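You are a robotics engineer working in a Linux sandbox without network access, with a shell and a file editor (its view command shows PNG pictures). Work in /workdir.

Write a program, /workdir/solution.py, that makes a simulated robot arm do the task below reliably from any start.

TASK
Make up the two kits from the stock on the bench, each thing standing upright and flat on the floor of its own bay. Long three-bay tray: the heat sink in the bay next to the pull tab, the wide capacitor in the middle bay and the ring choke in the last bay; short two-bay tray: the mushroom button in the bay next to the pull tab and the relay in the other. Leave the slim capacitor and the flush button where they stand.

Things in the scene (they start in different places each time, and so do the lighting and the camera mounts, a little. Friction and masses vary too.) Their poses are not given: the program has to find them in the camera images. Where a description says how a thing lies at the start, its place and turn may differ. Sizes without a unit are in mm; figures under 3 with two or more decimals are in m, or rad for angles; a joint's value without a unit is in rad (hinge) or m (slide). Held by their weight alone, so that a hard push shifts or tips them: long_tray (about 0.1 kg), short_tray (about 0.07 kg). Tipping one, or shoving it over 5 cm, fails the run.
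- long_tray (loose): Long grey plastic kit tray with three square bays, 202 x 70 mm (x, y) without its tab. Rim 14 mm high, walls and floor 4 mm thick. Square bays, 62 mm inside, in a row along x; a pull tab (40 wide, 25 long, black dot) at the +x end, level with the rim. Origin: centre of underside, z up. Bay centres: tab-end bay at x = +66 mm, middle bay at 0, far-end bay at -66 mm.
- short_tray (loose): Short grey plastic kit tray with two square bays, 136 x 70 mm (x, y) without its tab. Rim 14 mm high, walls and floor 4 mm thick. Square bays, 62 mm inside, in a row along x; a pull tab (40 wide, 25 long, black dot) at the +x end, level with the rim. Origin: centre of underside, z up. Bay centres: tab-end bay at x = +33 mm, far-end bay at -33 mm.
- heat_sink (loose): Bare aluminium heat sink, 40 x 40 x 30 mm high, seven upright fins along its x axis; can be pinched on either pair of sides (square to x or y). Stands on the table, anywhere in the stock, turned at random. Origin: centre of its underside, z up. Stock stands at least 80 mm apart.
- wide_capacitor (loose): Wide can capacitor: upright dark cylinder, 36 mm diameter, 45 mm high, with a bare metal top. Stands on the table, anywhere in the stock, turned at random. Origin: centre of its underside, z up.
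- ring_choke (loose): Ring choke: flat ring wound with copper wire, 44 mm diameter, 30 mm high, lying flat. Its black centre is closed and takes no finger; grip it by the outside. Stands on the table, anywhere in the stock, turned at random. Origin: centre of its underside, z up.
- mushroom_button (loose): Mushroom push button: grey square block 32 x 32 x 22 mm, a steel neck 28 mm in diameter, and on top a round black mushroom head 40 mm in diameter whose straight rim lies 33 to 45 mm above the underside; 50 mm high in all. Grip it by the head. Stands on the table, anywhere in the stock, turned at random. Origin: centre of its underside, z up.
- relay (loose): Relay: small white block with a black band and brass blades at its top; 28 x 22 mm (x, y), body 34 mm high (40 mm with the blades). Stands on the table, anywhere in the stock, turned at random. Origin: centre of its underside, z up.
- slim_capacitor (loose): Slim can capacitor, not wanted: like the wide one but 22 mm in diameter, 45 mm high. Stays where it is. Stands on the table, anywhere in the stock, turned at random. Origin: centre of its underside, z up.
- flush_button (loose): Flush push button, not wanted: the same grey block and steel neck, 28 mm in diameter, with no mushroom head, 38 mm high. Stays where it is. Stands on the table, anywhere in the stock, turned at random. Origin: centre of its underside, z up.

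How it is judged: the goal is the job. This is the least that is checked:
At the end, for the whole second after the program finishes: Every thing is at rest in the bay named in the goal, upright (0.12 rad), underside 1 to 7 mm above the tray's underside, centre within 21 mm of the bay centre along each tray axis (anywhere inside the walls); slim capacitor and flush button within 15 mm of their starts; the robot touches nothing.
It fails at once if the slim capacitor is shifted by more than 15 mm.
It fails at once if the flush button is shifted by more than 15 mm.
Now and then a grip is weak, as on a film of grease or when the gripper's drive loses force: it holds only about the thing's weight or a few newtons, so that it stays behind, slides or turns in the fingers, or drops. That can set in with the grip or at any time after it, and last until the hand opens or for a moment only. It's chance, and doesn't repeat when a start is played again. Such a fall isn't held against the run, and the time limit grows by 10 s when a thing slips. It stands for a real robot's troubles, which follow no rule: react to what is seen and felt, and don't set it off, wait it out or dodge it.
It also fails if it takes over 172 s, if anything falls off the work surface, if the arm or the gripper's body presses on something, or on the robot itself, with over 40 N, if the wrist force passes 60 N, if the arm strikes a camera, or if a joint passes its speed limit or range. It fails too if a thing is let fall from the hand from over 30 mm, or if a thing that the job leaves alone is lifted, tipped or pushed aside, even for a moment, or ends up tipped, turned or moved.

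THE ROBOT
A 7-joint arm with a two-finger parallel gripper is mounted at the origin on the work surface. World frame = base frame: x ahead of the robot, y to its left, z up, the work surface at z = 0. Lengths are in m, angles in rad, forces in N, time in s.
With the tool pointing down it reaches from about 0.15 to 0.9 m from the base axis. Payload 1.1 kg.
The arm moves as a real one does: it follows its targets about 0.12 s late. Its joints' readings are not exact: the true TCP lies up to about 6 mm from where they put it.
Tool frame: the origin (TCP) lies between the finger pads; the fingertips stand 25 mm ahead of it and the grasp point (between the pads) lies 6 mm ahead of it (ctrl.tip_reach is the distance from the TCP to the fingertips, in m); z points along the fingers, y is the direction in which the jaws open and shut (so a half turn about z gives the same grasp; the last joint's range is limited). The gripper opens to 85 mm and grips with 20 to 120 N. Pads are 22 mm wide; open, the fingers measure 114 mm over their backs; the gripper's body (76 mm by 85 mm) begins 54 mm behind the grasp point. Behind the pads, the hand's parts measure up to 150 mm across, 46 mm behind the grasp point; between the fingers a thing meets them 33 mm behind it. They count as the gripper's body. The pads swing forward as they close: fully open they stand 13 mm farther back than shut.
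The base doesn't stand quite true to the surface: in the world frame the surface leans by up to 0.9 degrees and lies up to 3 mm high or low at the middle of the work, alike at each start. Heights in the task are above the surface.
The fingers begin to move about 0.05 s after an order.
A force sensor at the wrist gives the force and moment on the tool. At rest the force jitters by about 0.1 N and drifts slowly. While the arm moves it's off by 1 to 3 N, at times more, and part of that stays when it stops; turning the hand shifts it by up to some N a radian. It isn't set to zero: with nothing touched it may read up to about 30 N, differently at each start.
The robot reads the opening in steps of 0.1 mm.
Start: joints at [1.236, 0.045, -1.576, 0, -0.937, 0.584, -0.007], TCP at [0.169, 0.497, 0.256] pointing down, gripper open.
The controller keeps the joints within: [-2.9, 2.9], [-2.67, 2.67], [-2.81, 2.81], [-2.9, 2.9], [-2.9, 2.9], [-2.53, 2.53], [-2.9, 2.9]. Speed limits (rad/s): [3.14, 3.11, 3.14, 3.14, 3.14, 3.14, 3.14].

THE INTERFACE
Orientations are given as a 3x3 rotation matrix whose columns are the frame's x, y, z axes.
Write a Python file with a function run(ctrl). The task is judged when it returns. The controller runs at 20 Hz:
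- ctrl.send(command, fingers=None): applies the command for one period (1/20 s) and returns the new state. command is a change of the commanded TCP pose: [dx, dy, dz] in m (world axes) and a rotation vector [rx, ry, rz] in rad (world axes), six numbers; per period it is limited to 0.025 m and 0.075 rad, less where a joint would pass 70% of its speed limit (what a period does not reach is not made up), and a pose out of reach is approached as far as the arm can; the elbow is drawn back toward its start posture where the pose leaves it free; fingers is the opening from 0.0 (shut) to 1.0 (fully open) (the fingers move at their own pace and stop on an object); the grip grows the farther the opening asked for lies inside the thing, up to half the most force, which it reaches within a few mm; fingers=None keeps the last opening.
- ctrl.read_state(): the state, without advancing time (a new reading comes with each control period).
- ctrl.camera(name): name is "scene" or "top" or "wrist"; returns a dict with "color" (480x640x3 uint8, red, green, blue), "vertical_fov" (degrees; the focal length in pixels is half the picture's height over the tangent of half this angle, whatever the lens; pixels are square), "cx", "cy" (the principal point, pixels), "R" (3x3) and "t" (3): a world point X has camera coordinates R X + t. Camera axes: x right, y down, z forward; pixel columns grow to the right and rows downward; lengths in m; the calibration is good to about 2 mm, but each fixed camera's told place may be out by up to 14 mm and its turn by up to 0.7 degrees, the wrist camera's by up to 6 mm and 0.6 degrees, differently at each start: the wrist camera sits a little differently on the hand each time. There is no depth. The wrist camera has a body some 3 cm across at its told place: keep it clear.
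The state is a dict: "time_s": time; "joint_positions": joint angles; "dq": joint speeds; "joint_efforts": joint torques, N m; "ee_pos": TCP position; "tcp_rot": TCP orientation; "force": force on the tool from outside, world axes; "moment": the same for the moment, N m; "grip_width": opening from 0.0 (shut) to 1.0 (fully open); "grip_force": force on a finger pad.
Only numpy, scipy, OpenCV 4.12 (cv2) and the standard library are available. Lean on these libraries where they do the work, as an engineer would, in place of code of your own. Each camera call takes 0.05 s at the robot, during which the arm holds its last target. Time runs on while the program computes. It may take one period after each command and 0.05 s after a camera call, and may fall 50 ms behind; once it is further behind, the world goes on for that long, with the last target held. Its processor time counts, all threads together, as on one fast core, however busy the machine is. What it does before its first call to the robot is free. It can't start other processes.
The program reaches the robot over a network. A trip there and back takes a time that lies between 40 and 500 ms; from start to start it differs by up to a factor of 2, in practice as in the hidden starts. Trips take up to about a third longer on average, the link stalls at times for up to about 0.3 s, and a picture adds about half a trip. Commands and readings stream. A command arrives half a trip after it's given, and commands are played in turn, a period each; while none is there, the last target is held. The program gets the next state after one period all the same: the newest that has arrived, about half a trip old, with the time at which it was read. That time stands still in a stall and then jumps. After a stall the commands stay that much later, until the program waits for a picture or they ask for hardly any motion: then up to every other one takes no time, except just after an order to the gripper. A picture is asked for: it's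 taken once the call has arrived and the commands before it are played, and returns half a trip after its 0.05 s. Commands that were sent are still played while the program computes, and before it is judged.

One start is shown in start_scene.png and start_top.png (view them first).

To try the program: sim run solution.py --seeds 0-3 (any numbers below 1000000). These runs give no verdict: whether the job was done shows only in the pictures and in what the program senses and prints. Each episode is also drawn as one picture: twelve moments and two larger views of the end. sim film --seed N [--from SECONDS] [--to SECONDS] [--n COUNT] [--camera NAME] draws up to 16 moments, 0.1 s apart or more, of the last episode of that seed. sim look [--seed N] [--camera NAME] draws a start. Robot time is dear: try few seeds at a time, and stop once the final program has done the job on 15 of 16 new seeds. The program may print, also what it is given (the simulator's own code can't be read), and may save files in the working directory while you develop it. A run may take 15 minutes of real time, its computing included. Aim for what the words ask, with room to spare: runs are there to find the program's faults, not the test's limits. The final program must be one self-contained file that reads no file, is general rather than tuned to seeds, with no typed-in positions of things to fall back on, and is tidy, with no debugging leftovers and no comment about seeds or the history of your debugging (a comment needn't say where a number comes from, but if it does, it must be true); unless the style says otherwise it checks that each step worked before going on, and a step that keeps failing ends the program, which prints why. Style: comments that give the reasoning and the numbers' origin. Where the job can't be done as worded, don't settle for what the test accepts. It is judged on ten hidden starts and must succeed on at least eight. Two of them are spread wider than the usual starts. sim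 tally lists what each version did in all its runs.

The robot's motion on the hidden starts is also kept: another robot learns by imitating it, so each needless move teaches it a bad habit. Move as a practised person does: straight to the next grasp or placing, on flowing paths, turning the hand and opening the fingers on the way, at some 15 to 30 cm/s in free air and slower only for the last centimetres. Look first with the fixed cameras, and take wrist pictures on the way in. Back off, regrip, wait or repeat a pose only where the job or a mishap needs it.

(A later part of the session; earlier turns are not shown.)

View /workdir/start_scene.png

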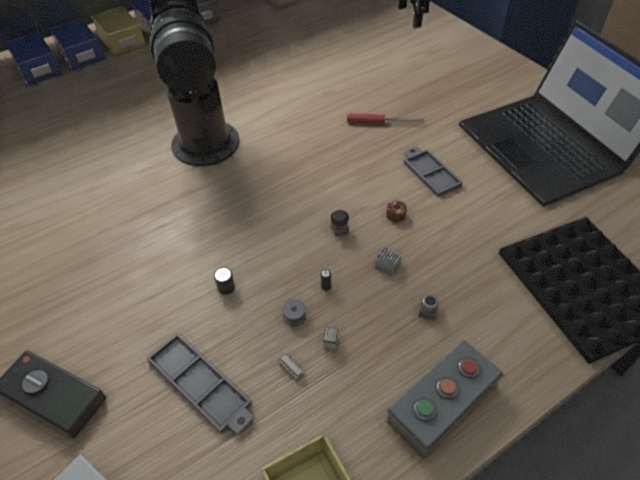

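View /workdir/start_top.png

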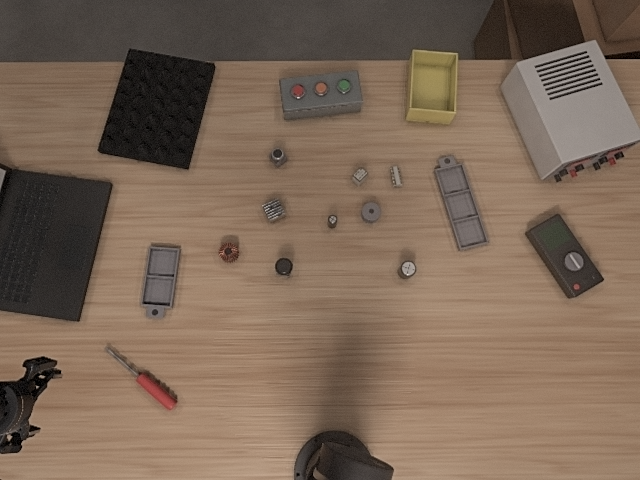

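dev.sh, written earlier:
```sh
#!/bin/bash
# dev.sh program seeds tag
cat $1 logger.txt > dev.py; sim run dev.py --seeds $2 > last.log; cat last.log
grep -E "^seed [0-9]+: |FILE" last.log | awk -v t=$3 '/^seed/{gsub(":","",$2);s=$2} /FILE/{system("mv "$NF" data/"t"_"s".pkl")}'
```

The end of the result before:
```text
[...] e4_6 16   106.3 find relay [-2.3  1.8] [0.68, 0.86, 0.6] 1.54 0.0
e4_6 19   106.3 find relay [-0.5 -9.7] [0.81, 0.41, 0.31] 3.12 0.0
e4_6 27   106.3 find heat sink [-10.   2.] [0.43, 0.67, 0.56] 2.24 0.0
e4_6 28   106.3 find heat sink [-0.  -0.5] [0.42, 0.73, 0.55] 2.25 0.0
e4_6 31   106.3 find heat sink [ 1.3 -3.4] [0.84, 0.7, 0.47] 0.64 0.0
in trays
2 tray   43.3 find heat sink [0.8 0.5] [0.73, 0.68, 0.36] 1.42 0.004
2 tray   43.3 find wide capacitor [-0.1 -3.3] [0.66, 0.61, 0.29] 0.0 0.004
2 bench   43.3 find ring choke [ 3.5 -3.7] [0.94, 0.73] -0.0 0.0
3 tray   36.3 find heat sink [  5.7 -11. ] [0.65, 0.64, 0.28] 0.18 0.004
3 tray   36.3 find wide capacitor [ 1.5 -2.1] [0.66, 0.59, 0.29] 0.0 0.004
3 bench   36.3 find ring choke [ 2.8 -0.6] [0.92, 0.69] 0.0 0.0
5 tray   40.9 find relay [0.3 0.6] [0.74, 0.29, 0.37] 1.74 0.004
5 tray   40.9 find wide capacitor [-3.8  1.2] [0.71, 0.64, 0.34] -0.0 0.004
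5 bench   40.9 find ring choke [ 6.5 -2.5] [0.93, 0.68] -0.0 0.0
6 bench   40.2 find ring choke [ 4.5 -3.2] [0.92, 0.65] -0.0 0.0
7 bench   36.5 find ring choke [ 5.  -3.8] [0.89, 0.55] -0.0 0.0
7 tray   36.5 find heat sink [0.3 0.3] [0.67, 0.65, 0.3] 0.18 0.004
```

```bash
cd /workdir; python3 - <<'E'
from sub import sub
sub('src/f_task.py',
("""                axes = turn(match.yaw)[:, :2] * kind.size * 0.35
                score -= 0.25 * (is_marked(view.patch(match.centre, *axes.T)) != kind.marked)
""","""                axes = turn(match.yaw)[:, :2] * kind.outline[:, :2].max(axis=0) * 0.7
                marked = is_marked(view.patch(match.centre, *axes.T))
                score += 0.1 * marked if marked == kind.marked else -0.25
"""))
sub('src/b_things.py',("grip=0.013, copper=True,\n","grip=0.013, copper=True, marked=False,\n"),("grip=0.016, foot=0.015, handicap=0.06","grip=0.016, foot=0.015"))
E
python3 build.py; python3 t11.py | grep -E "choke|tray|sink"
cat > t12.py <<'E'
from t11 import *
O={2:'mushroom button,heat sink,relay,wide capacitor,ring choke',3:'heat sink,mushroom button,relay,wide capacitor,ring choke',5:'wide capacitor,relay,mushroom button,ring choke,heat sink',6:'ring choke,wide capacitor,mushroom button,relay,heat sink',7:'ring choke,heat sink,mushroom button,relay,wide capacitor'}
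R={}
for s,o in O.items():
    j,V=load(f'a_{s}')
    for i,nm in enumerate(o.split(',')):
        k=KINDS[nm];g=V[4*i+1];r=[]
        for v in V[4*i:4*i+2]:
            m=refine(v,k.outline,search(v,k.outline,np.r_[g.tcp[:2],bench(g.tcp)+k.face],.005,k.yaws,k.copper),k.copper,1e-4);r+=list(((m.centre-g.tcp)@g.tool)[:2]*1e3)
        R.setdefault(nm,[]).append(r)
for n,r in R.items():print(n,np.mean(r,0).round(1),np.std(r,0).round(1))
E
python3 t12.py
cat > drop.txt <<'E'

_carry=Job.transfer
def transfer(self,thing,hang,xy,yaw,underside):
    """dev: let go part of the way, once per thing"""
    u=DROPS.pop(thing.name,None);arm=self.arm;step=arm.step;start=arm.pose.copy();n=[0]
    def s(pose,opening=None):
        frac=np.linalg.norm(pose[:2]-start[:2])/np.linalg.norm(xy-start[:2])
        if u is not None and (n[0] or (frac>=u if u>0 else pose[2]-start[2]>.005)):
            n[0]+=1
            if n[0]==1: print('DROP',thing.name,round(arm.state['time_s'],1),round(pose[2]-hang,3))
            opening=self.width+.004 if n[0]<6 else self.width-SQUEEZE
        step(pose,opening)
    arm.step=s
    try: _carry(self,thing,hang,xy,yaw,underside)
    finally: arm.step=step
Job.transfer=transfer
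E
(cat solution.py drop.txt; echo 'DROPS={"wide capacitor":.6,"relay":.6,"mushroom button":0,"heat sink":.93,"ring choke":.8}') > exp5.py; ./dev.sh exp5.py 8 e5
```

```text
e3_3 3   54.4 find heat sink [ 0.1 -2.9] [0.68, 0.77, 0.21] 1.83 0.0
e3_3 16   54.4 find ring choke [-1.   2.3] [0.46, 0.66] 0.2 0.0
e4_6 27   106.3 find heat sink [-10.   2.] [0.43, 0.73, 0.56] 2.24 0.0
e4_6 28   106.3 find heat sink [-0.  -0.5] [0.42, 0.79, 0.55] 2.25 0.0
e4_6 31   106.3 find heat sink [ 1.3 -3.4] [0.94, 0.76, 0.47] 0.64 0.0
in trays
2 bench   43.3 find heat sink [4.6 0.3] [0.96, 0.67, 0.49] 0.6 0.0
2 tray   43.3 find heat sink [0.8 0.5] [0.83, 0.74, 0.36] 1.42 0.004
2 tray   43.3 find wide capacitor [-0.1 -3.3] [0.76, 0.61, 0.29] 0.0 0.004
2 bench   43.3 find ring choke [ 3.5 -3.7] [0.94, 0.73] -0.0 0.0
3 bench   36.3 find heat sink [3.9 2.2] [0.83, 0.72, 0.36] 1.32 0.0
3 tray   36.3 find heat sink [  5.7 -11. ] [0.75, 0.7, 0.28] 0.18 0.004
3 tray   36.3 find wide capacitor [ 1.5 -2.1] [0.76, 0.59, 0.29] 0.0 0.004
3 bench   36.3 find ring choke [ 2.8 -0.6] [0.92, 0.69] 0.0 0.0
5 tray   40.9 find relay [0.3 0.6] [0.84, 0.29, 0.37] 1.74 0.004
5 tray   40.9 find wide capacitor [-3.8  1.2] [0.81, 0.64, 0.34] -0.0 0.004
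5 bench   40.9 find ring choke [ 6.5 -2.5] [0.93, 0.68] -0.0 0.0
5 bench   40.9 find heat sink [7.7 3.9] [0.95, 0.78, 0.48] 0.43 0.0
6 bench   40.2 find ring choke [ 4.5 -3.2] [0.92, 0.65] -0.0 0.0
6 bench   40.2 find heat sink [ 6.1 -4.2] [0.99, 0.76, 0.52] 0.03 0.0
7 bench   36.5 find ring choke [ 5.  -3.8] [0.89, 0.55] -0.0 0.0
7 bench   36.5 find heat sink [2.4 1.6] [0.96, 0.77, 0.49] -0.04 0.0
7 tray   36.5 find heat sink [0.3 0.3] [0.77, 0.71, 0.3] 0.18 0.004
mushroom button [-0.5 -0.3  0.5  0.1] [0.2 0.5 0.7 0.9]
heat sink [-0.7  0.3  0.6  0.5] [0.1 0.4 0.6 3. ]
relay [-0.6  0.2 -0.4  3.5] [0.2 0.4 1.3 5.6]
wide capacitor [-0.4  0.2  0.5  1.9] [0.4 1.4 1.1 0.2]
ring choke [ 0.4 -1.1  0.8 -0. ] [0.8 1.5 1.  0.2]
seed 8: ran (22.54 s, 0.15 s of it while the program computed)
  peaks (forces smoothed over 0.04 s; joint_speed as a share of its limit): {'wrist_N': 19.96, 'joint_speed': 0.36}
  printed:
       4.0 find heat sink [0.6 9.4] [0.76] 0.65 0.0
       5.5 grip 38.5 65.1
    DROP heat sink 6.9 0.045
       shift -9 0.17 F 0.0
    heat sink: it has moved in the fingers
    heat sink: it slipped from the fingers
       8.8 find heat sink [3.1 8.7] [0.67, 0.71, 0.2] 1.61 0.004
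       10.9 find heat sink [-0.6  2. ] [0.83, 0.72, 0.36] 0.04 0.004
       12.3 grip 38.7 62.9
       shift 0 0.97 F 62.2
       13.3 tray [-4.4 -4.2  0.6] -0.014 0.69
       16.1 released shift -15 0.23 dz -2.3
       17.2 find heat sink [1.2 3.6] [0.8, 0.71, 0.33] 1.54 0.004
       19.1 find mushroom button [-0.9 -3.1] [0.87] 0.0 0.0
       20.4 grip 37.3 59.8
    DROP mushroom button 20.5 -0.0
    Stopped: the mushroom button ran into something while it was carried.
    FILE data/run_1799223622752442.pkl
seed 8 drawn, picture: /workdir/pics/film_32_8.png
1 run
```

```bash
cd /workdir; python3 show.py e5_8; python3 trace.py e5_8 6.7 8 2;  python3 trace.py e5_8 20.2 22 1
```

View /workdir/m_e5_8.png

```text
6.73 [529.6 206.5  84.2] [557.4 126.7  87.4] [-0.4  1.4  5.2] w 38.4 F 62.6 
6.83 [522.8 228.9  84. ] [549.4 151.4  87.4] [-1.3  1.   5.1] w 38.4 F 62.6 
6.93 [517.8 245.6  83. ] [541.8 176.1  87.4] [-0.8  2.4  6.1] w 38.4 F 62.6 44.0
7.03 [514.4 256.6  80.8] [533.3 200.3  87.4] [-0.4  3.   5.3] w 38.4 F 62.6 44.0
7.13 [513.2 260.6  77.4] [525.2 222.9  87.7] [-0.8  2.9  5.7] w 38.4 F 62.6 44.0
CAM wrist
7.55 [513.2 260.6  76.5] [512.5 260.8  79.8] [-0.8  2.3  6. ] w 32.1 F 0.0 
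7.60 [513.2 260.6  76.5] [512.7 260.9  79.1] [-0.7  2.4  6.1] w 32.1 F 0.0 
7.70 [513.2 260.6  76.5] [512.9 261.   78.3] [-0.8  2.4  6. ] w 32.1 F 0.0 
7.80 [513.2 260.6  79.4] [513.1 261.1  77.8] [-0.7  2.4  6.2] w 32.1 F 0.0 
7.90 [512.4 260.6  85.3] [513.1 261.1  77.6] [-0.8  2.3  6. ] w 32.1 F 0.0 
8.00 [510.3 260.6  91.8] [513.2 261.1  77.4] [-0.8  2.3  6.1] w 32.1 F 0.0 
20.38 [696.8  61.3  45.9] [697.2  61.7  46.9] [-2.1  3.1 24.4] w 37.3 F 59.8 
20.43 [696.8  61.3  46.8] [697.2  61.7  46.9] [-2.2  3.  24.3] w 37.3 F 59.8 
20.48 [696.8  61.3  48.9] [697.2  61.7  46.9] [-2.2  3.  24.3] w 37.3 F 59.8 
20.52 [696.8  61.3  51.9] [697.2  61.7  46.9] [-2.2  3.  24.3] w 37.3 F 59.8 44.0
20.57 [696.8  61.3  54.9] [697.2  61.7  46.9] [-2.1  3.1 24.3] w 37.3 F 59.8 44.0
20.62 [696.7  61.2  57.9] [697.2  61.7  46.9] [-2.1  3.  24.2] w 37.3 F 59.8 44.0
20.68 [696.4  60.9  61.7] [697.2  61.7  46.9] [-2.1  3.1 24.2] w 37.3 F 59.8 44.0
20.73 [695.9  60.3  66.9] [697.2  61.7  46.9] [-2.1  3.1 24.3] w 37.3 F 59.8 44.0
20.77 [694.9  59.1  73.5] [697.   61.7  46.6] [-0.5  3.5  4.5] w 40.9 F 0.0 32.0
20.82 [692.8  56.9  81.1] [697.1  61.7  47. ] [1.2 3.4 4.9] w 43.9 F 0.0 32.0
20.88 [689.9  53.5  88.3] [696.2  61.6  48.3] [1.4 3.7 5.3] w 44.0 F 0.0 32.0
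20.93 [686.8  50.   93.1] [694.8  61.4  50.8] [1.2 3.7 5. ] w 44.0 F 0.1 32.0
20.98 [684.7  47.7  96.3] [694.3  61.2  54.9] [0.9 3.1 5.3] w 44.0 F 0.0 32.0
21.02 [683.7  46.6  97.9] [694.3  60.7  60.4] [1.2 4.  5.4] w 40.5 F 0.1 32.0
```

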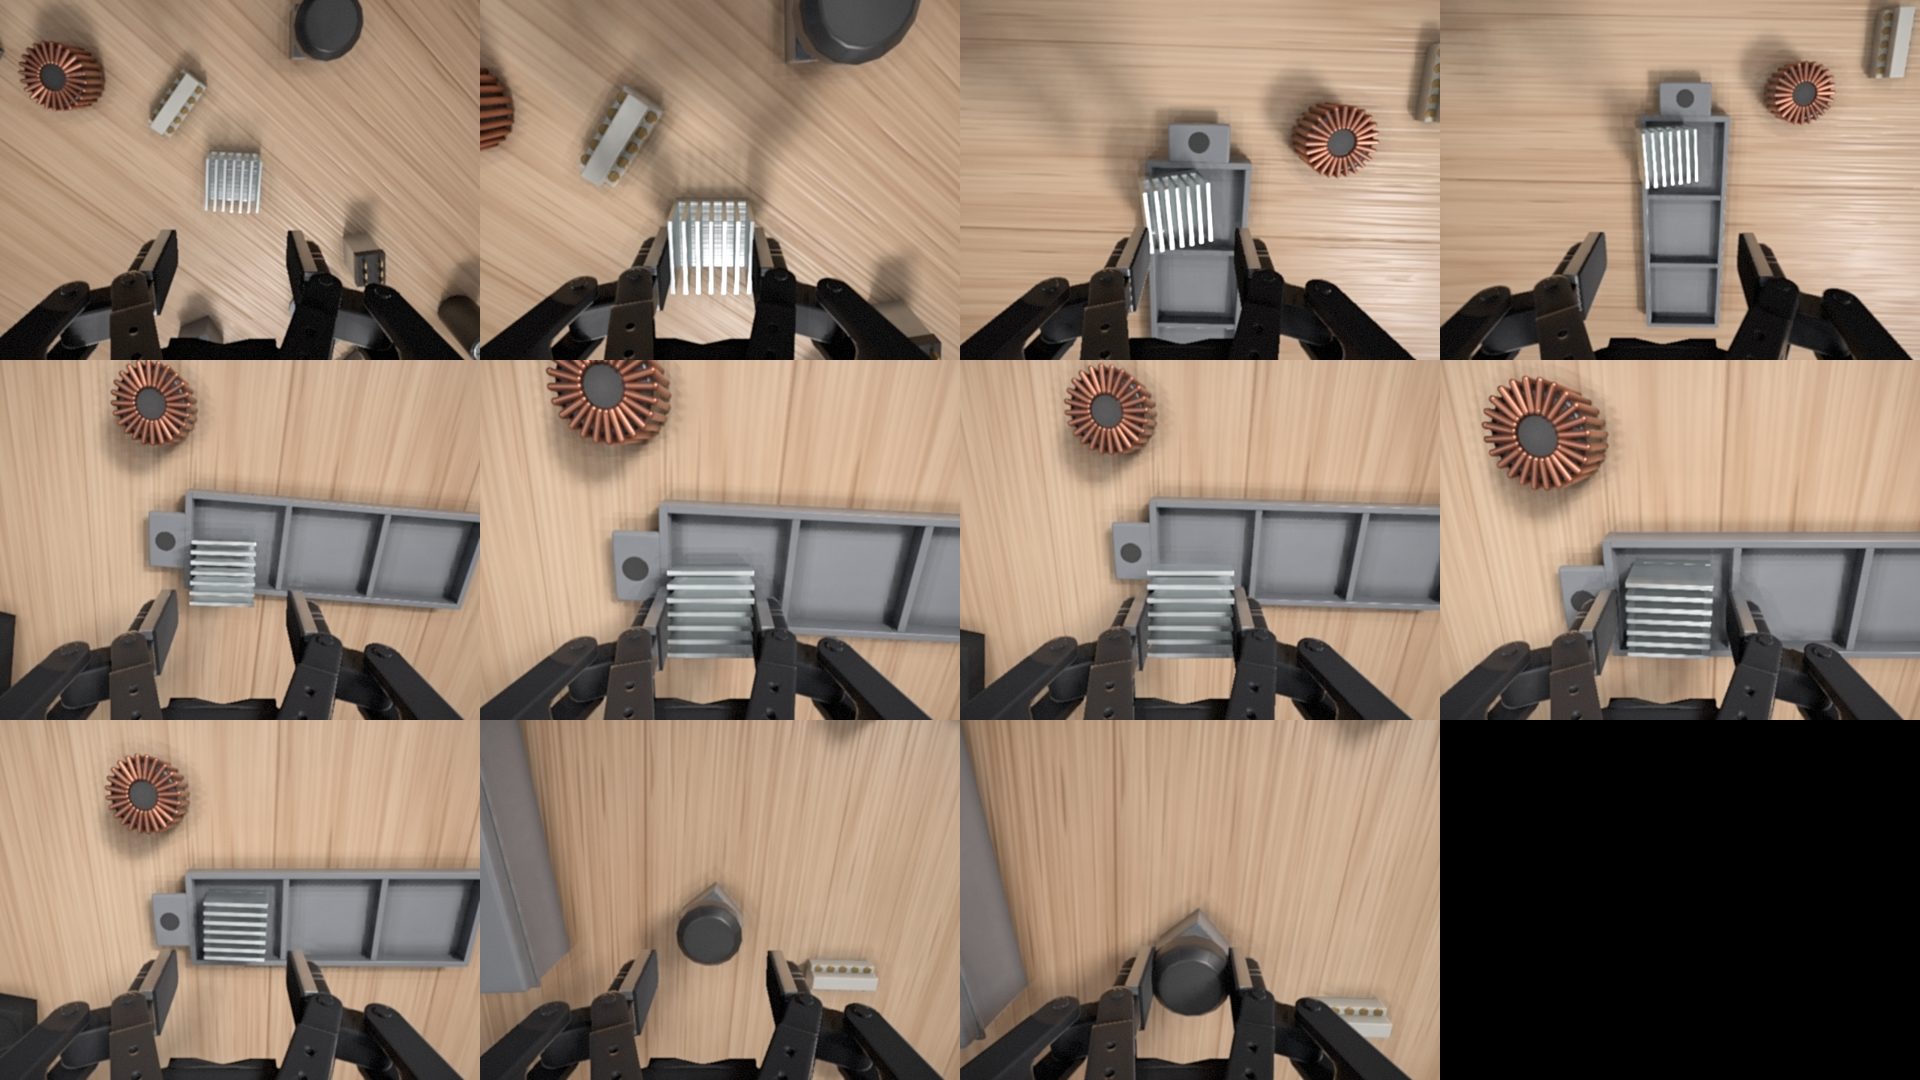

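```bash
cd /workdir; python3 - <<'E'
from sub import sub
sub('src/e_arm.py',
("""        self.untouched *= self.state["grip_force"] < 0.01
""",""),
("""        self.untouched = self.untouched + 1 if self.state["grip_force"] < 0.01 else 0
""","""        self.forces.append(self.state["grip_force"])
"""),
("self.untouched = 0  # readings in a row with no force on the pads","self.forces = []  # on the pads, one reading a period"))
sub('src/f_task.py',
('''they touch nothing, or have closed through it."""
        arm = self.arm
        return arm.untouched >= 3 or (arm.opening < self.width - SQUEEZE + 0.002 and arm.state["grip_force"] < 2)
''','''they have closed through it, or long felt nothing."""
        arm = self.arm
        closed = arm.opening < self.width - SQUEEZE + 0.002 and arm.state["grip_force"] < 2
        return closed or max(*arm.forces[-8:], arm.state["grip_force"]) < 0.01
'''),
('''    def carry(self, corners, gentle):
        """Move with the thing; returns False if it was stopped by something beneath it."""
        arm, force = self.arm, self.arm.state["force"][2]
        arrived = arm.move(corners, None, gentle, lambda: self.empty() or arm.state["force"][2] > force + 15)
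        self.check_held()
''','''    def carry(self, corners, gentle, wary=False):
        """Move with the thing; returns False if it was stopped by something beneath it.

        A wary move also stops when a grip that went weak is firm again: the
        thing may then hang lower, and would no longer give way on landing.
        """
        arm, force, start = self.arm, self.arm.state["force"][2], len(self.arm.forces)

        def stop():
            caught = wary and min(arm.forces[start:]) < FIRM < arm.forces[-1]
            return self.empty() or caught or arm.state["force"][2] > force + 15

        arrived = arm.move(corners, None, gentle, stop)
        self.check_held()
'''),
('''    def check_held(self):
''','''    def check_held(self):
        while self.arm.state["grip_force"] < 0.01 and not self.empty():
            self.arm.hold(PERIOD)
'''),
("""        corners = [np.r_[arm.pose[:2], bench(thing.xy) + height + hang, arm.pose[3:]],
                   np.r_[xy, bench(xy) + height + hang, yaw, 0], np.r_[xy, bench(xy) + underside + hang, yaw, 0]]
        if not self.carry(corners, (True, underside < 0.02)) and underside > 0.02:
            raise Failure(f"the {thing.name} ran into something while it was carried")
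""","""        for lift in (height + hang, height + hang + 0.03):  # Higher, if it meets something.
            if self.carry([np.r_[arm.pose[:2], bench(arm.pose) + lift, arm.pose[3:]],
                           np.r_[xy, bench(xy) + lift, yaw, 0],
                           np.r_[xy, bench(xy) + underside + hang, yaw, 0]], (True, underside < RIM)):
                return
        raise Failure(f"the {thing.name} ran into something while it was carried")
"""),
("""        if moved:
            print(f"{thing.name}: it has moved in the fingers")
            arm.hold(0.15)  # for enough readings to tell whether it is there at all
        self.check_held()
""","""        if moved:
            print(f"{thing.name}: it has moved in the fingers")
"""),
("""        view = arm.look()
        shift, fit = picture_shift(gripped""","""        view = arm.look()
        self.check_held()
        shift, fit = picture_shift(gripped"""),
("0.001, 0, 0]], (False, True)):","0.001, 0, 0]], (False, True), wary=True):"),
("xy, yaw, 0.005)\n        self.feel_down(0.014)","xy, yaw, 0.007)\n        self.feel_down(0.016)"),
)
E
python3 build.py; (cat solution.py drop.txt; echo 'DROPS={"wide capacitor":.6,"relay":.6,"mushroom button":0,"heat sink":.5,"ring choke":.8}') > exp5.py; ./dev.sh exp5.py 8-9 e5 | grep -v -E " grip |shift| tray "
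```

```text
seed 8: ran (164.84 s, 0.49 s of it while the program computed)
  peaks (forces smoothed over 0.04 s; joint_speed as a share of its limit): {'wrist_N': 43.88, 'joint_speed': 0.67}
  printed:
       4.0 find heat sink [0.6 9.4] [0.76] 0.65 0.0
    DROP heat sink 6.5 0.046
    heat sink: it slipped from the fingers
       8.3 find heat sink [-78.4 -27. ] [0.57, 0.47, 0.1] 0.01 0.004
       9.5 find heat sink [ 8.9 19.4] [0.07, 0.41, 0.2] 1.57 0.004
    heat sink: it is not standing where it was seen
       10.4 find heat sink [ 32.8 -81.2] [0.69, 0.72, 0.82] 0.09 0.0
       11.8 find heat sink [1.2 1. ] [0.62, 0.67, 0.75] 0.09 0.0
    heat sink: it has fallen over, turning it up
       26.2 find heat sink [0.7 2.6] [0.44, 0.87, 0.57] 1.49 0.0
    heat sink: it has fallen over, turning it up
    heat sink: it slipped from the fingers
       34.6 find heat sink [-0.8  5.6] [0.4, 0.84, 0.53] 1.5 0.0
       35.7 find heat sink [ 0.3 -0.5] [0.45, 0.88, 0.58] 1.5 0.0
    heat sink: it has fallen over, turning it up
       47.2 find heat sink [0.2 0.4] [0.95, 0.77, 0.48] 1.49 0.0
       55.3 find mushroom button [-2.  -1.7] [0.87] 0.0 0.0
    DROP mushroom button 56.7 -0.0
    mushroom button: it has moved in the fingers
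       62.9 find mushroom button [ 1.4 -0.9] [0.73, 0.5] 0.0 0.004
       64.5 find relay [ 1.  -0.9] [0.88] 0.86 0.0
    DROP relay 67.6 0.07
    relay: it slipped from the fingers
       69.2 find relay [-54.9 -15.2] [0.31, 0.46, 0.49] 1.62 0.004
       76.7 find relay [ 1.  -3.2] [0.46, 0.89, 0.62] 1.38 0.0
       77.8 find relay [-0.3  0.5] [0.46, 0.89, 0.37] 1.39 0.0
    relay: it has fallen over, turning it up
       89.6 find relay [-0.8 -8.2] [0.92, 0.38, 0.33] 3.03 0.0
       97.8 find wide capacitor [-3.6 -0.4] [0.86] 0.0 0.0
    DROP wide capacitor 100.8 0.052
    wide capacitor: it slipped from the fingers
       102.6 find wide capacitor [ 27.3 -18.1] [0.65, 0.64, 0.18] 0.0 0.0
       103.7 find wide capacitor [-3.1 -3.1] [0.31, 0.71, 0.44] 1.69 0.0
    wide capacitor: it has fallen over, turning it up
       117.5 find wide capacitor [ 2.1 -4.6] [0.98, 0.61, 0.51] 0.0 0.0
       125.1 find ring choke [-1.1 -0.9] [0.93] -0.0 0.0
    DROP ring choke 127.7 0.066
    ring choke: it slipped from the fingers
       129.4 find ring choke [-88.2 -21.3] [0.54, 0.54] 0.47 0.0
       130.6 find ring choke [-10.2  -0. ] [0.61, 0.65] 1.79 0.0
    ring choke: it has fallen over, turning it up
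       143.7 find ring choke [ 0.9 13.9] [0.54, 0.85] 1.76 0.0
    ring choke: it has fallen over, turning it up
       156.5 find ring choke [-0.1  0.2] [0.95, 0.62] -0.0 0.0
    Both kits are made up.
    FILE data/run_1799223814379315.pkl
seed 9: ran (21.1 s, 0.38 s of it while the program computed)
  peaks (forces smoothed over 0.04 s; joint_speed as a share of its limit): {'wrist_N': 23.4, 'joint_speed': 0.44}
  printed:
       3.8 find wide capacitor [-13.7  -5.9] [0.77] 0.0 0.0
    DROP wide capacitor 6.5 0.067
    wide capacitor: it slipped from the fingers
       8.3 find wide capacitor [56.6 -9.9] [0.21, 0.43, 0.34] 0.01 0.004
       13.4 find wide capacitor [-2.4 -4. ] [0.15, 0.45, 0.28] 1.83 0.0
       15.4 find wide capacitor [33.5 72.5] [0.07, 0.41, 0.2] 0.88 0.0
       19.6 find wide capacitor [ -2.4 -51.6] [0.08, 0.33, 0.21] 1.46 0.0
    Stopped: the wide capacitor cannot be found.
    FILE data/run_1799223676993263.pkl
seed 8 drawn, picture: /workdir/pics/film_34_8.png
seed 9 drawn, picture: /workdir/pics/film_34_9.png
2 run
```

```bash
cd /workdir; cat > show2.py <<'E'
from common import *; import sys
ev=pickle.load(open(f'data/{sys.argv[1]}.pkl','rb'));a,b=float(sys.argv[2]),float(sys.argv[3]);P=[];t=0
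for i,e in enumerate(ev):
    if e[0]!='cam': t=e[-1]['time_s']
    elif a<=t<=b:
        im=cv2.resize(e[2]['color'][...,::-1],(400,300));cv2.putText(im,f"{ev[i+1][-1]['time_s']:.1f}" if ev[i+1][0]!='cam' else '',(5,20),0,.7,(0,255,0),2);P.append(im)
grid(P,5,sys.argv[4])
E
python3 show2.py e5_9 4 22 m2.png; python3 show2.py e5_8 7 48 a.png;  python3 show2.py e5_8 56 78 b.png; python3 show2.py e5_8 128 157 c.png; python3 -c "
import cv2,numpy as np
cv2.imwrite('m.png',np.vstack([cv2.imread(x+'.png') for x in 'abc']))"; python3 trace.py e5_8 29 33.5 3
```

View /workdir/m.png

View /workdir/m2.png

```text
29.00 [387.6  99.   43.5] [387.2  99.2  46.8] [1.6 3.5 5.2] w 39.5 F 20.7 39.5
29.15 [387.6  99.   42.6] [387.7  99.3  45.5] [1.4 3.3 5.5] w 39.6 F 17.6 39.5
29.30 [387.6  99.   41.7] [388.   99.3  44.7] [1.5 3.5 5.3] w 39.6 F 17.6 39.5
29.45 [387.6  99.   40.8] [387.8  99.3  43.6] [1.3 3.3 5.3] w 39.6 F 17.6 39.5
29.60 [387.6  99.   39.9] [387.7  99.3  42.6] [1.4 3.3 5.3] w 39.6 F 17.6 39.5
29.75 [387.6  99.   39. ] [387.7  99.3  41.7] [1.4 3.4 5.3] w 39.6 F 17.6 39.5
29.90 [387.6  99.   38.1] [387.7  99.3  40.8] [1.3 3.2 5.4] w 39.6 F 17.6 39.5
30.05 [387.6  99.   37.2] [387.7  99.3  39.9] [1.4 3.3 5.5] w 39.6 F 17.6 39.5
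30.20 [387.6  99.   36.3] [387.7  99.3  39. ] [1.4 3.2 5.6] w 39.6 F 17.6 39.5
30.35 [387.6  99.   35.4] [387.7  99.3  38.2] [ 0.5  3.1 13.8] w 39.6 F 18.9 39.5
30.50 [387.6  99.   35.4] [387.8  99.3  38.1] [-1.9  2.3 24.1] w 39.6 F 20.1 56.0
30.65 [387.6  99.   35.4] [388.2  99.4  37.7] [1.  3.1 6.2] w 43.1 F 0.0 
30.80 [387.6  99.9  34.8] [387.8  99.3  36.1] [1.4 3.3 5.7] w 56.0 F 0.0 
30.95 [387.8 101.7  33.4] [387.8  98.7  35.7] [1.5 3.4 6.2] w 56.0 F 0.0 
31.10 [388.  104.5  31.4] [386.1  97.7  33.3] [1.3 3.1 5.9] w 56.0 F 0.0 
31.25 [388.2 107.4  29.3] [386.7  99.5  32.2] [1.6 3.  5.9] w 56.0 F 0.0 
31.40 [388.4 109.9  27.4] [386.8 102.3  30.4] [1.6 2.8 5.3] w 56.0 F 0.0 
31.55 [388.6 111.4  26.3] [387.2 105.9  28. ] [2.6 3.2 5.3] w 56.0 F 0.0 
31.70 [388.6 111.9  26. ] [387.7 109.   25.2] [1.6 4.  5.1] w 56.0 F 0.0 
31.85 [388.6 111.9  26. ] [387.7 110.6  23.3] [1.4 3.9 4.6] w 56.0 F 0.0 32.0
32.00 [388.6 111.9  26. ] [387.7 111.   23.7] [1.7 3.5 4. ] w 52.5 F 0.0 32.0
CAM wrist
32.38 [388.6 111.9  26. ] [388.7 112.   26.5] [1.4 3.4 4. ] w 38.8 F 64.4 
32.42 [388.6 111.9  26.8] [388.7 112.1  26.6] [1.2 3.3 3.8] w 38.8 F 64.4 
32.58 [388.6 111.9  34.9] [388.9 112.3  26.8] [1.3 3.4 3.8] w 38.8 F 64.4 
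32.73 [388.6 111.7  46.8] [388.6 112.1  27.2] [1.4 3.1 4. ] w 38.8 F 64.4 
32.88 [388.5 110.8  60.7] [388.1 111.1  32.3] [1.4 2.8 3.6] w 38.8 F 64.4 
33.02 [388.4 109.4  65.9] [390.4 113.3  45.5] [2.  4.  4.1] w 39.7 F 7.8 
33.17 [388.2 107.5  66. ] [391.3 113.9  60.9] [1.6 4.1 4.8] w 39.7 F 1.6 
33.33 [388.1 105.9  66. ] [390.2 111.3  68.4] [1.  4.2 5. ] w 32.1 F 0.0 
33.48 [388.1 105.4  66.8] [389.3 108.8  69.7] [1.3 3.8 5.2] w 32.1 F 0.0
```

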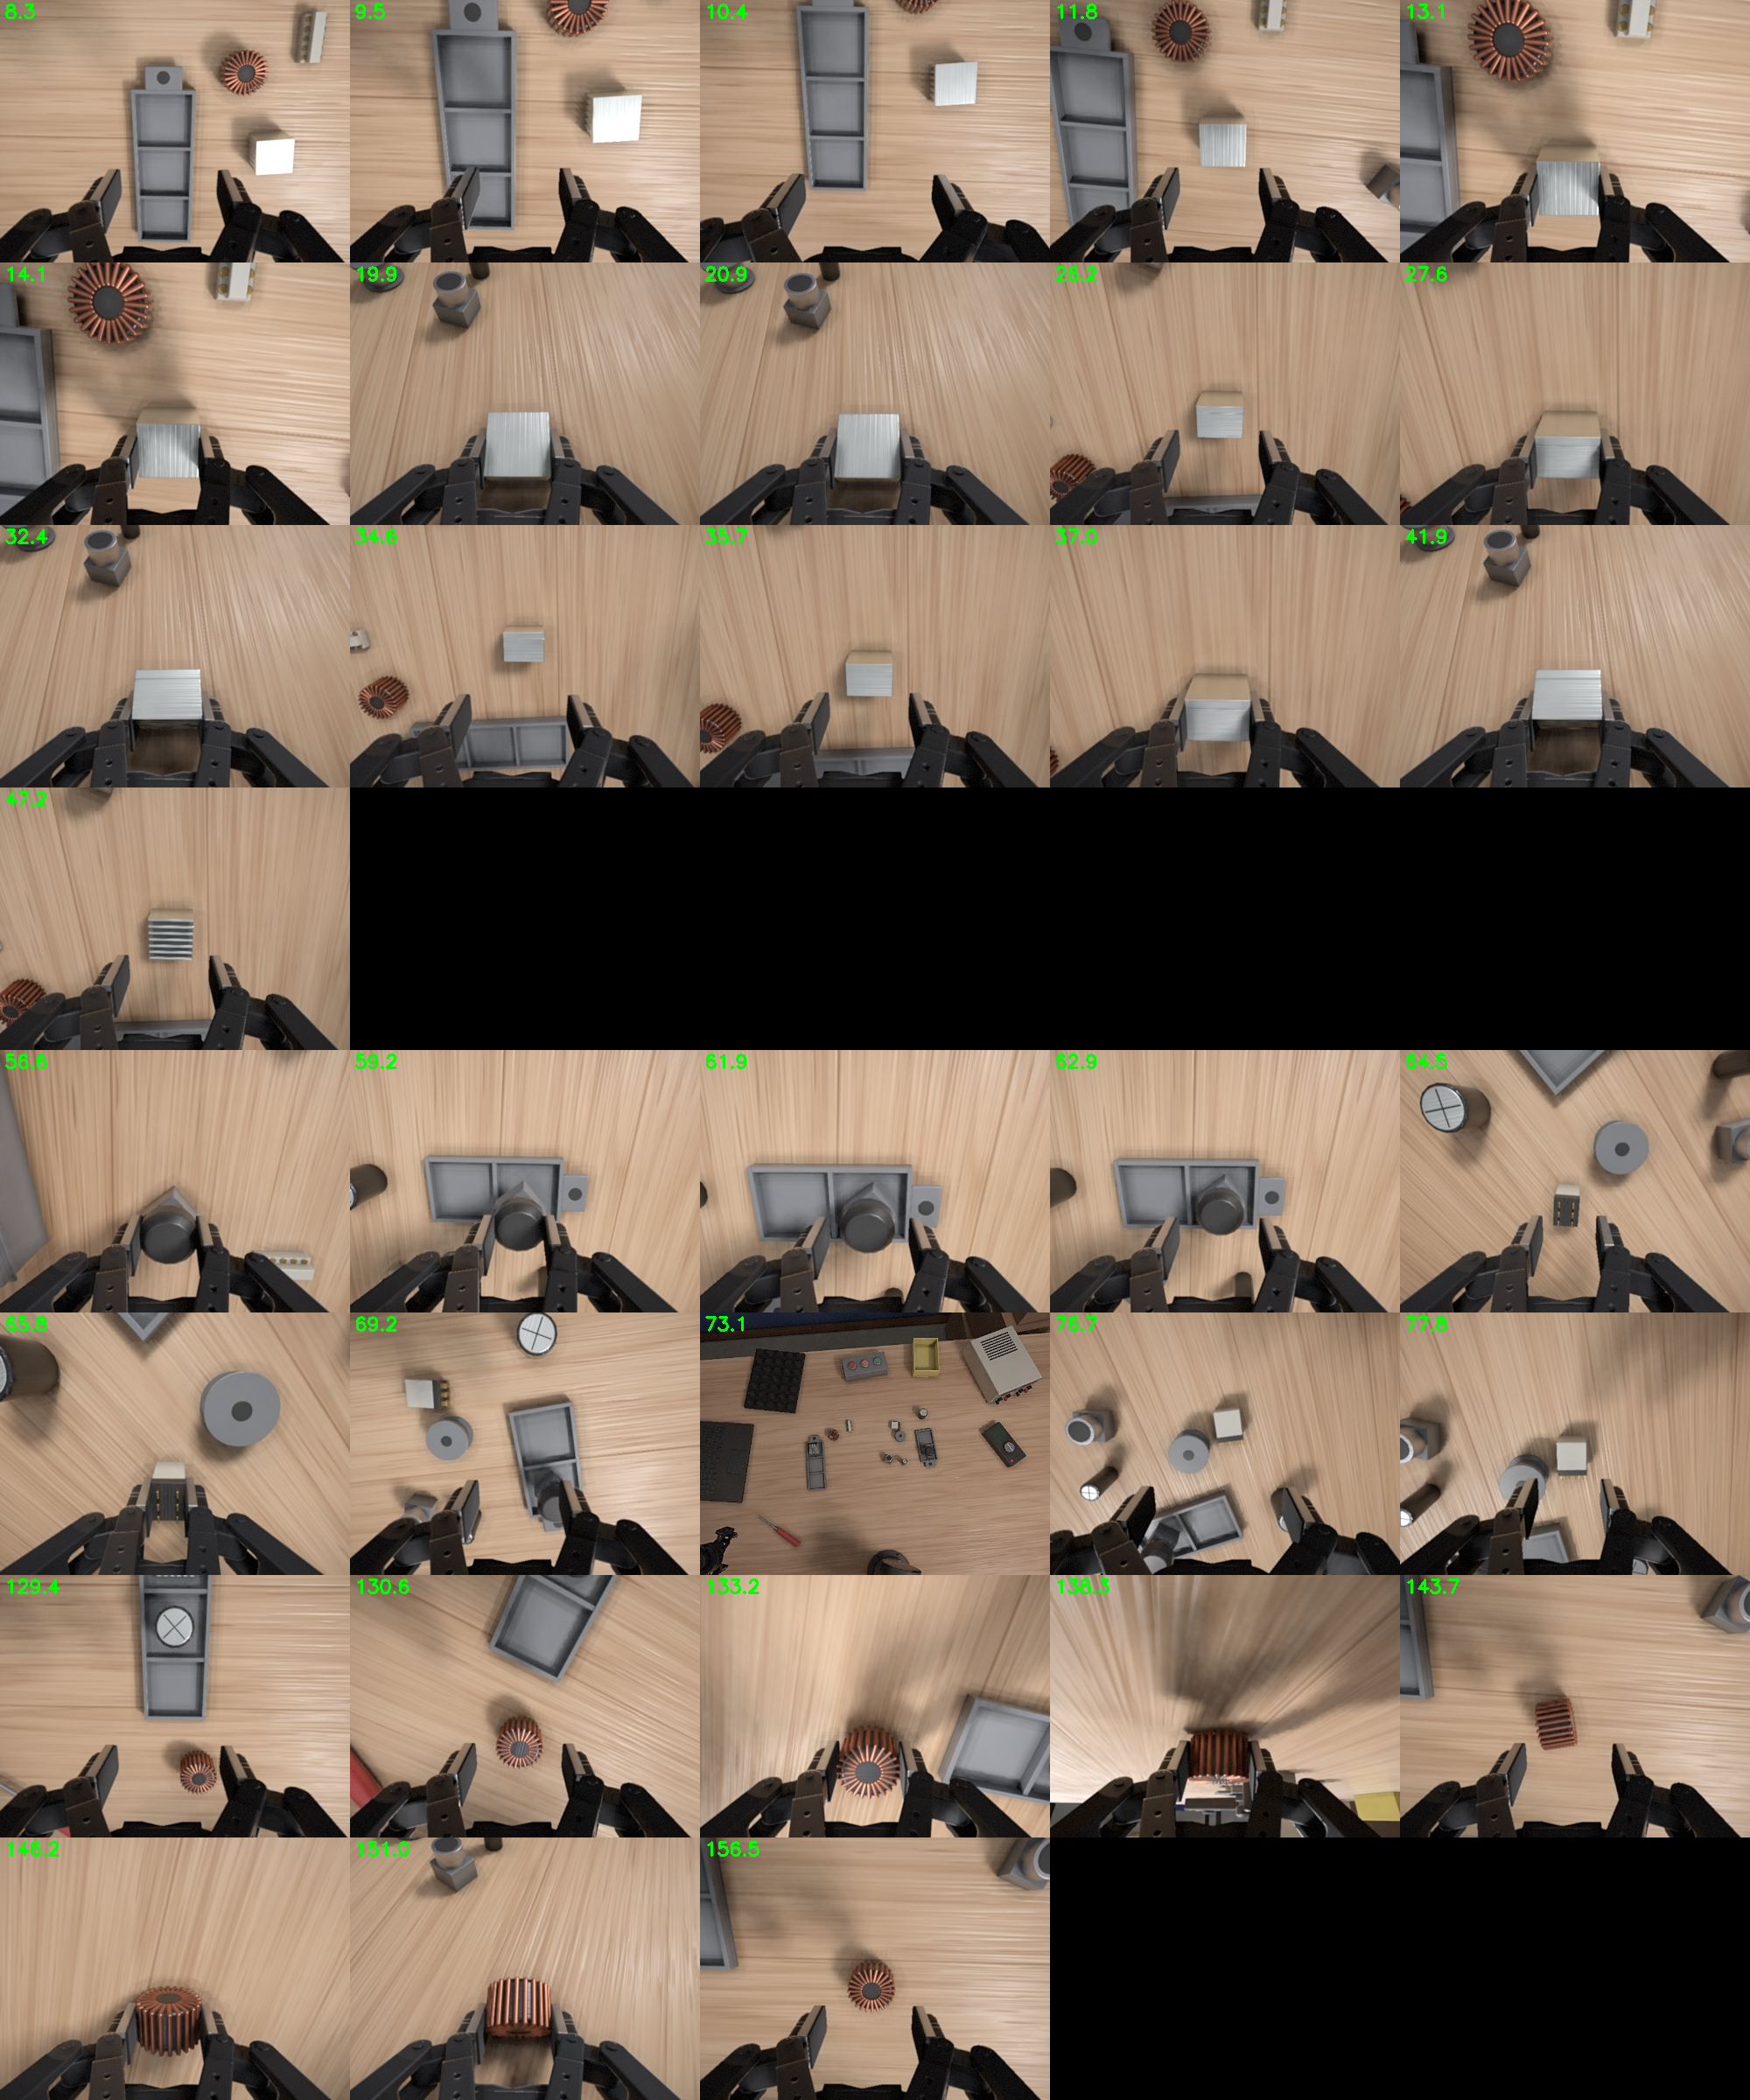

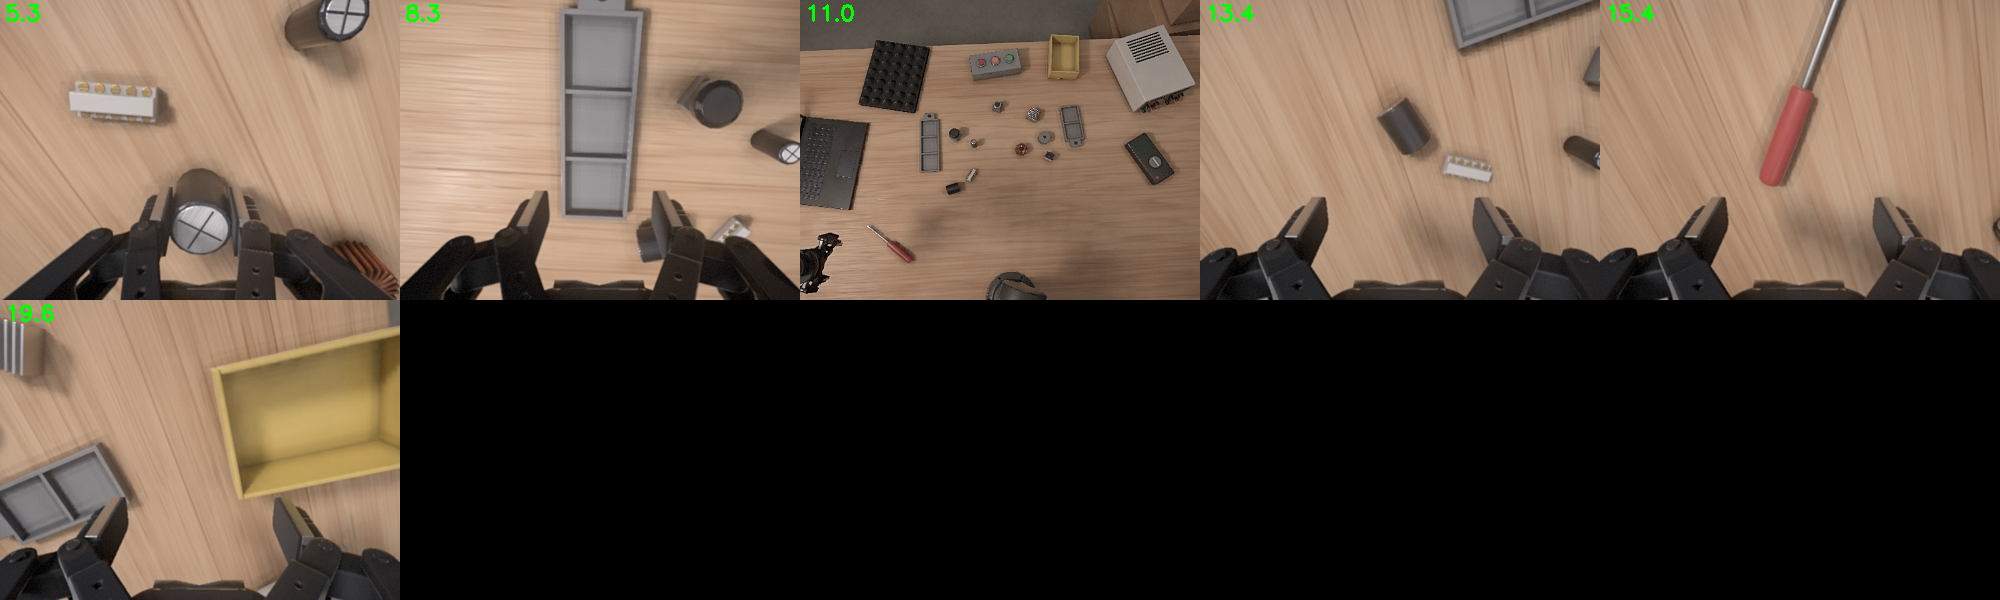

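```bash
cd /workdir; python3 - <<'E'
from sub import sub
import re
sub('src/b_things.py',
("    copper: bool = False\n","    colour: tuple = GREY  # what sets the face off from its surroundings\n"),
("copper=True","colour=COPPER"),
("@dataclass(eq=False)\nclass Kind","# Weights on a View's three maps.\nGREY, COPPER, DARK = (1, 0, 0), (0, 3, 0), (0, 0, -0.6)\n\n\n@dataclass(eq=False)\nclass Kind"),
("grip=0.011, foot=0.0225),","grip=0.011, foot=0.0225, colour=DARK, handicap=0.12),"))
sub('src/c_view.py',
("copper=False","colour=GREY"),
("""    colour = maps[..., 1] * 3 if copper else maps[..., 0]
    stands_out = 1 if copper else view.plan(view.wooden, *where)  # Grey on grey does not.
    d_light, d_colour = np.gradient(2 * maps[..., 2]), np.gradient(2 * colour)""","""    stands_out = view.plan(view.wooden, *where) if colour == GREY else 1  # Grey on grey does not.
    d_light, d_colour = np.gradient(2 * maps[..., 2]), np.gradient(2 * maps @ np.float32(colour))"""),
("(1 if copper else sample(view.wooden, here))","(sample(view.wooden, here) if colour == GREY else 1)"),
("        colour = change[..., 1] * 3 if copper else change[..., 0]\n","        d_light, d_colour = change[..., 2], change @ colour\n"),
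("np.abs(change[..., 2]) - outer * colour","np.abs(d_light) - outer * d_colour"),
("edge_strength(change[..., 2], colour, outer)","edge_strength(d_light, d_colour, outer)"))
sub('src/e_arm.py',
("""        self.forces.append(self.state["grip_force"])
""","""        self.forces.append(self.state["grip_force"])
        if self.state["grip_force"] > 0.3:
            self.last_held_at = self.state["ee_pos"]
"""),
("        self.calibrate()\n","        self.last_held_at = self.state[\"ee_pos\"]\n        self.calibrate()\n"))
sub('src/f_task.py',("kind.copper","kind.colour"),
('fingers", self.arm.state["ee_pos"])','fingers", self.arm.last_held_at)'),
("""        tops = [other.base + other.kind.height for other in self.others(thing)
                if distance_to_leg(other.xy, thing.xy, xy) < other.kind.radius + 0.06]
        height = max(tops + [RIM + 0.008]) + 0.02
""","""        height = 0.042
        for other in self.others(thing):
            gap = distance_to_leg(other.xy, thing.xy, xy) - other.kind.radius
            if gap < 0.06:  # Off to the side, only the fingers pass over it.
                beside = gap > thing.kind.radius + 0.018
                height = max(height, other.base + other.kind.height + 0.018 - beside * thing.kind.grip)
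"""),
("outlying(centre) < 30","outlying(centre) < 15"))
E
python3 build.py; python3 t11.py | grep -E "capac"; cat > t13.py <<'E'
from t11 import *
j,V=load('e5_9');test(j,V[3],'wide capacitor',V[3].tcp[:2],.09)
j,V=load('e5_8');ims=[]
ev=pickle.load(open('data/e5_8.pkl','rb'));T=[ev[i+1][-1]['time_s'] for i,e in enumerate(ev) if e[0]=='cam' and e[1]=='wrist'][1:]
for t in (102.6,103.7): v=V[np.abs(np.array(T)-t).argmin()];test(j,v,'wide capacitor',v.tcp[:2],.08)
for t in (125.1,129.4,130.6,133.2,146.2,156.5):
    v=V[np.abs(np.array(T)-t).argmin()];th=test(j,v,'ring choke',v.tcp[:2]-(t==129.4)*.05*v.tool[:2,0],.09)
    p=v.project(th.face);ims.append(cv2.resize(cv2.getRectSubPix(v.rgb,(160,160),tuple(p))[...,::-1],None,fx=3,fy=3,interpolation=cv2.INTER_CUBIC))
grid(ims,3)
E
python3 t13.py
```

View /workdir/m.png

```text
e3_3 9   54.4 find wide capacitor [-0.6  4.1] [0.27, 0.66, 0.4] 1.7 0.0
e4_4 3   97.7 find wide capacitor [-15.5  42.7] [0.36, 0.56, 0.49] 1.13 0.0
e4_4 4   97.7 find wide capacitor [-3.3  0.6] [0.32, 0.48, 0.45] 1.27 0.0
e4_4 7   97.7 find wide capacitor [-2.2 -0.7] [0.63, 0.34, 0.76] 0.0 0.0
e4_6 3   106.3 find wide capacitor [-21.3  43.4] [0.35, 0.6, 0.48] 1.29 0.0
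e4_6 4   106.3 find wide capacitor [-5.2  2.2] [0.26, 0.57, 0.39] 1.29 0.0
e4_6 8   106.3 find wide capacitor [ 0.1 -0.2] [1.02, 0.49, 0.55] 0.0 0.0
2 bench   43.3 find wide capacitor [3.8 3. ] [1.03, 0.48, 0.56] -0.0 0.0
2 tray   43.3 find wide capacitor [-0.1 -3.3] [0.76, 0.58, 0.29] 0.0 0.004
3 bench   36.3 find wide capacitor [1.5 0.5] [1.01, 0.45, 0.54] 0.0 0.0
3 tray   36.3 find wide capacitor [ 1.5 -2.1] [0.76, 0.52, 0.29] 0.0 0.004
5 bench   40.9 find wide capacitor [ 2.8 -5.4] [0.93, 0.49, 0.46] 0.0 0.0
5 tray   40.9 find wide capacitor [-3.8  1.2] [0.81, 0.53, 0.34] -0.0 0.004
6 bench   40.2 find wide capacitor [-1.5  3.5] [0.99, 0.46, 0.52] 0.0 0.0
7 bench   36.5 find wide capacitor [-8.  -5.5] [1.04, 0.45, 0.57] 0.0 0.0
   19.6 find wide capacitor [13.2 22. ] [0.15, 0.56, 0.28] 1.85 0.0
   162.5 find wide capacitor [ 48.7 -28. ] [0.35, 0.69, 0.48] 1.69 0.0
   162.5 find wide capacitor [ 2.3 -4. ] [0.32, 0.79, 0.45] 1.69 0.0
   162.5 find ring choke [ 1.8 -2.8] [0.93, 0.68] -0.0 0.0
   162.5 find ring choke [-32.2 -31.8] [0.89, 0.62] -0.0 0.0
   162.5 find ring choke [-13.1  -0.4] [0.61, 0.65] 1.84 0.0
   162.5 find ring choke [ 1.2 -6.7] [0.92, 0.72] -0.0 0.0
   162.5 find ring choke [-9.1  5.2] [0.61, 0.66] 1.8 0.0
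   162.5 find ring choke [-0.8  0.3] [0.94, 0.63] -0.0 0.0
```

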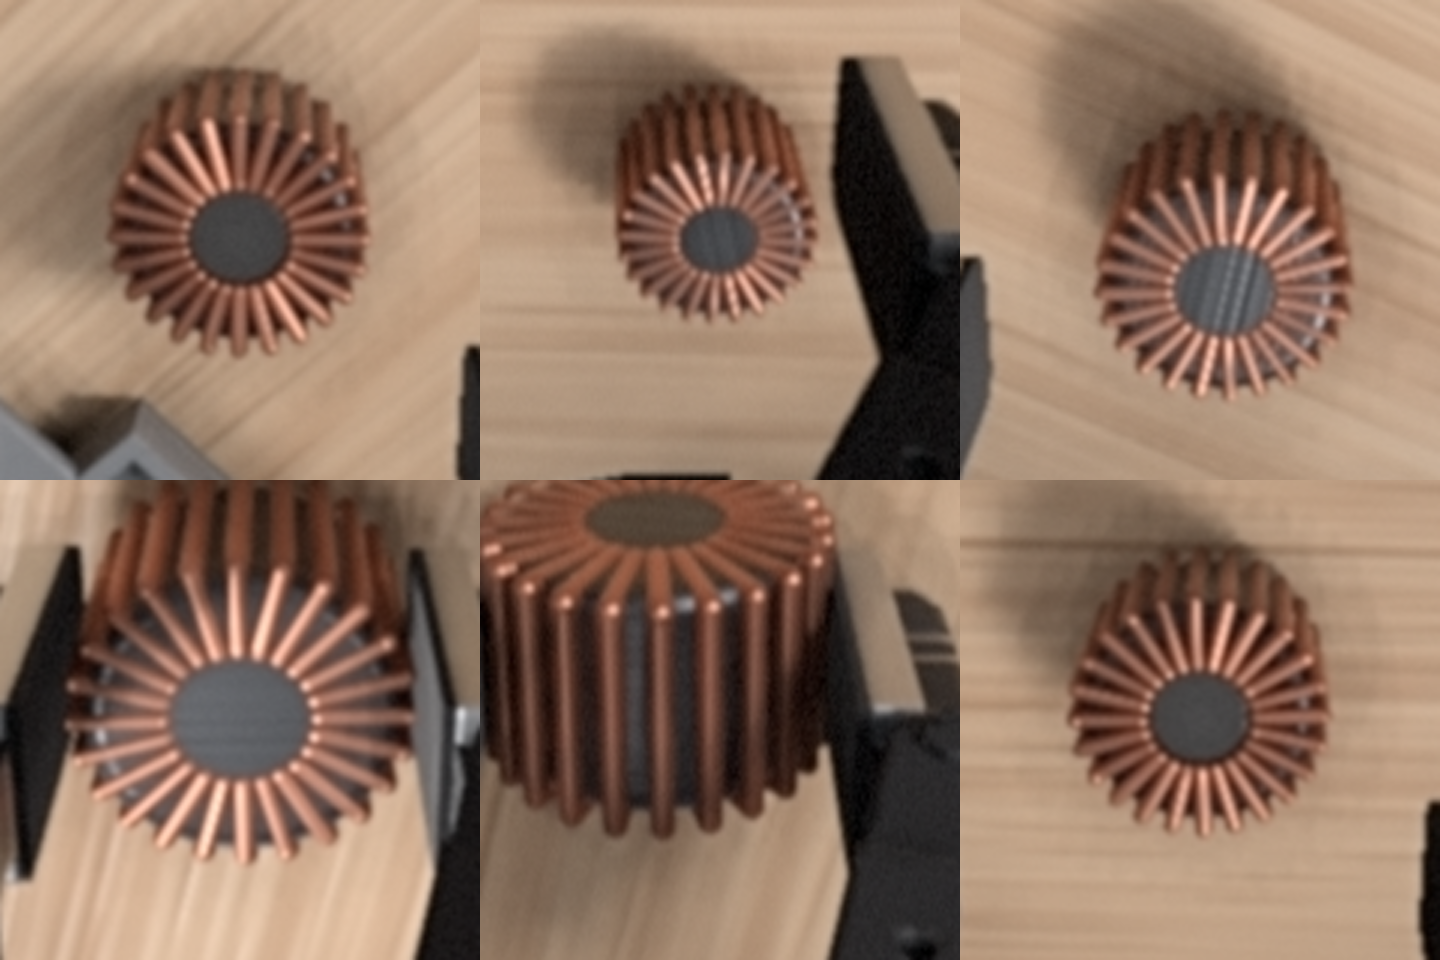

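```bash
cd /workdir; sed -i 's/colour=DARK, handicap=0.12/colour=DARK, handicap=0.03/' src/b_things.py; python3 build.py; cat > t14.py <<'E'
from t11 import *
k=KINDS['ring choke']
def streak(v,c):
    r=[]
    for a in np.arange(0,np.pi,.07):
        R=turn(a);p=v.patch(c,R[:,0]*.005,R[:,1]*.0045).mean(1)
        r.append((p-ndimage.gaussian_filter1d(p,2)).std())
    return round(float(max(r)),4),round(float(max(r)/np.median(r)),1)
for n in ['a_%d'%i for i in range(2,8)]+['e1_0','e1_1','e3_3','e5_8']:
    j,V=load(n);o=[]
    for v in V:
        if abs(v.tool[2,2])<.95: continue
        m=search(v,k.outline,np.r_[v.tcp[:2],bench(v.tcp)+.029],.08 if n=='e5_8' else .015,[0],COPPER)
        m=refine(v,k.outline,m,COPPER,1e-4)
        if m.score>.8 and m.visible>.9: o.append((int(v.tcp[2]*1e3),)+streak(v,m.centre))
    print(n,o[-9:])
E
python3 t14.py
```

```text
a_2 [(88, 0.0153, 1.7), (32, 0.0349, 1.7), (38, 0.015, 2.0)]
a_3 [(86, 0.0089, 1.7), (32, 0.0059, 1.3), (38, 0.0093, 1.6)]
a_4 [(87, 0.0042, 1.1), (33, 0.0036, 1.5), (39, 0.0031, 1.3)]
a_5 [(86, 0.0086, 1.2), (32, 0.0136, 1.6), (36, 0.0118, 1.4)]
a_6 [(113, 0.0055, 1.4), (33, 0.003, 1.3), (36, 0.003, 1.3)]
a_7 [(117, 0.0097, 1.8), (35, 0.0064, 1.5), (38, 0.0059, 1.2)]
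e1_0 [(108, 0.0099, 1.4), (36, 0.0107, 1.4), (39, 0.0108, 1.5)]
e1_1 [(109, 0.0056, 1.3), (37, 0.0047, 1.4), (39, 0.0055, 1.5)]
e3_3 [(86, 0.0062, 1.3), (32, 0.011, 1.2), (32, 0.0102, 1.1)]
e5_8 [(90, 0.0078, 1.4), (33, 0.0107, 1.3), (130, 0.1928, 4.9), (90, 0.0859, 9.7), (36, 0.0122, 3.9), (35, 0.1711, 6.0), (92, 0.0065, 1.2), (35, 0.0102, 1.5), (37, 0.0061, 1.3)]
```

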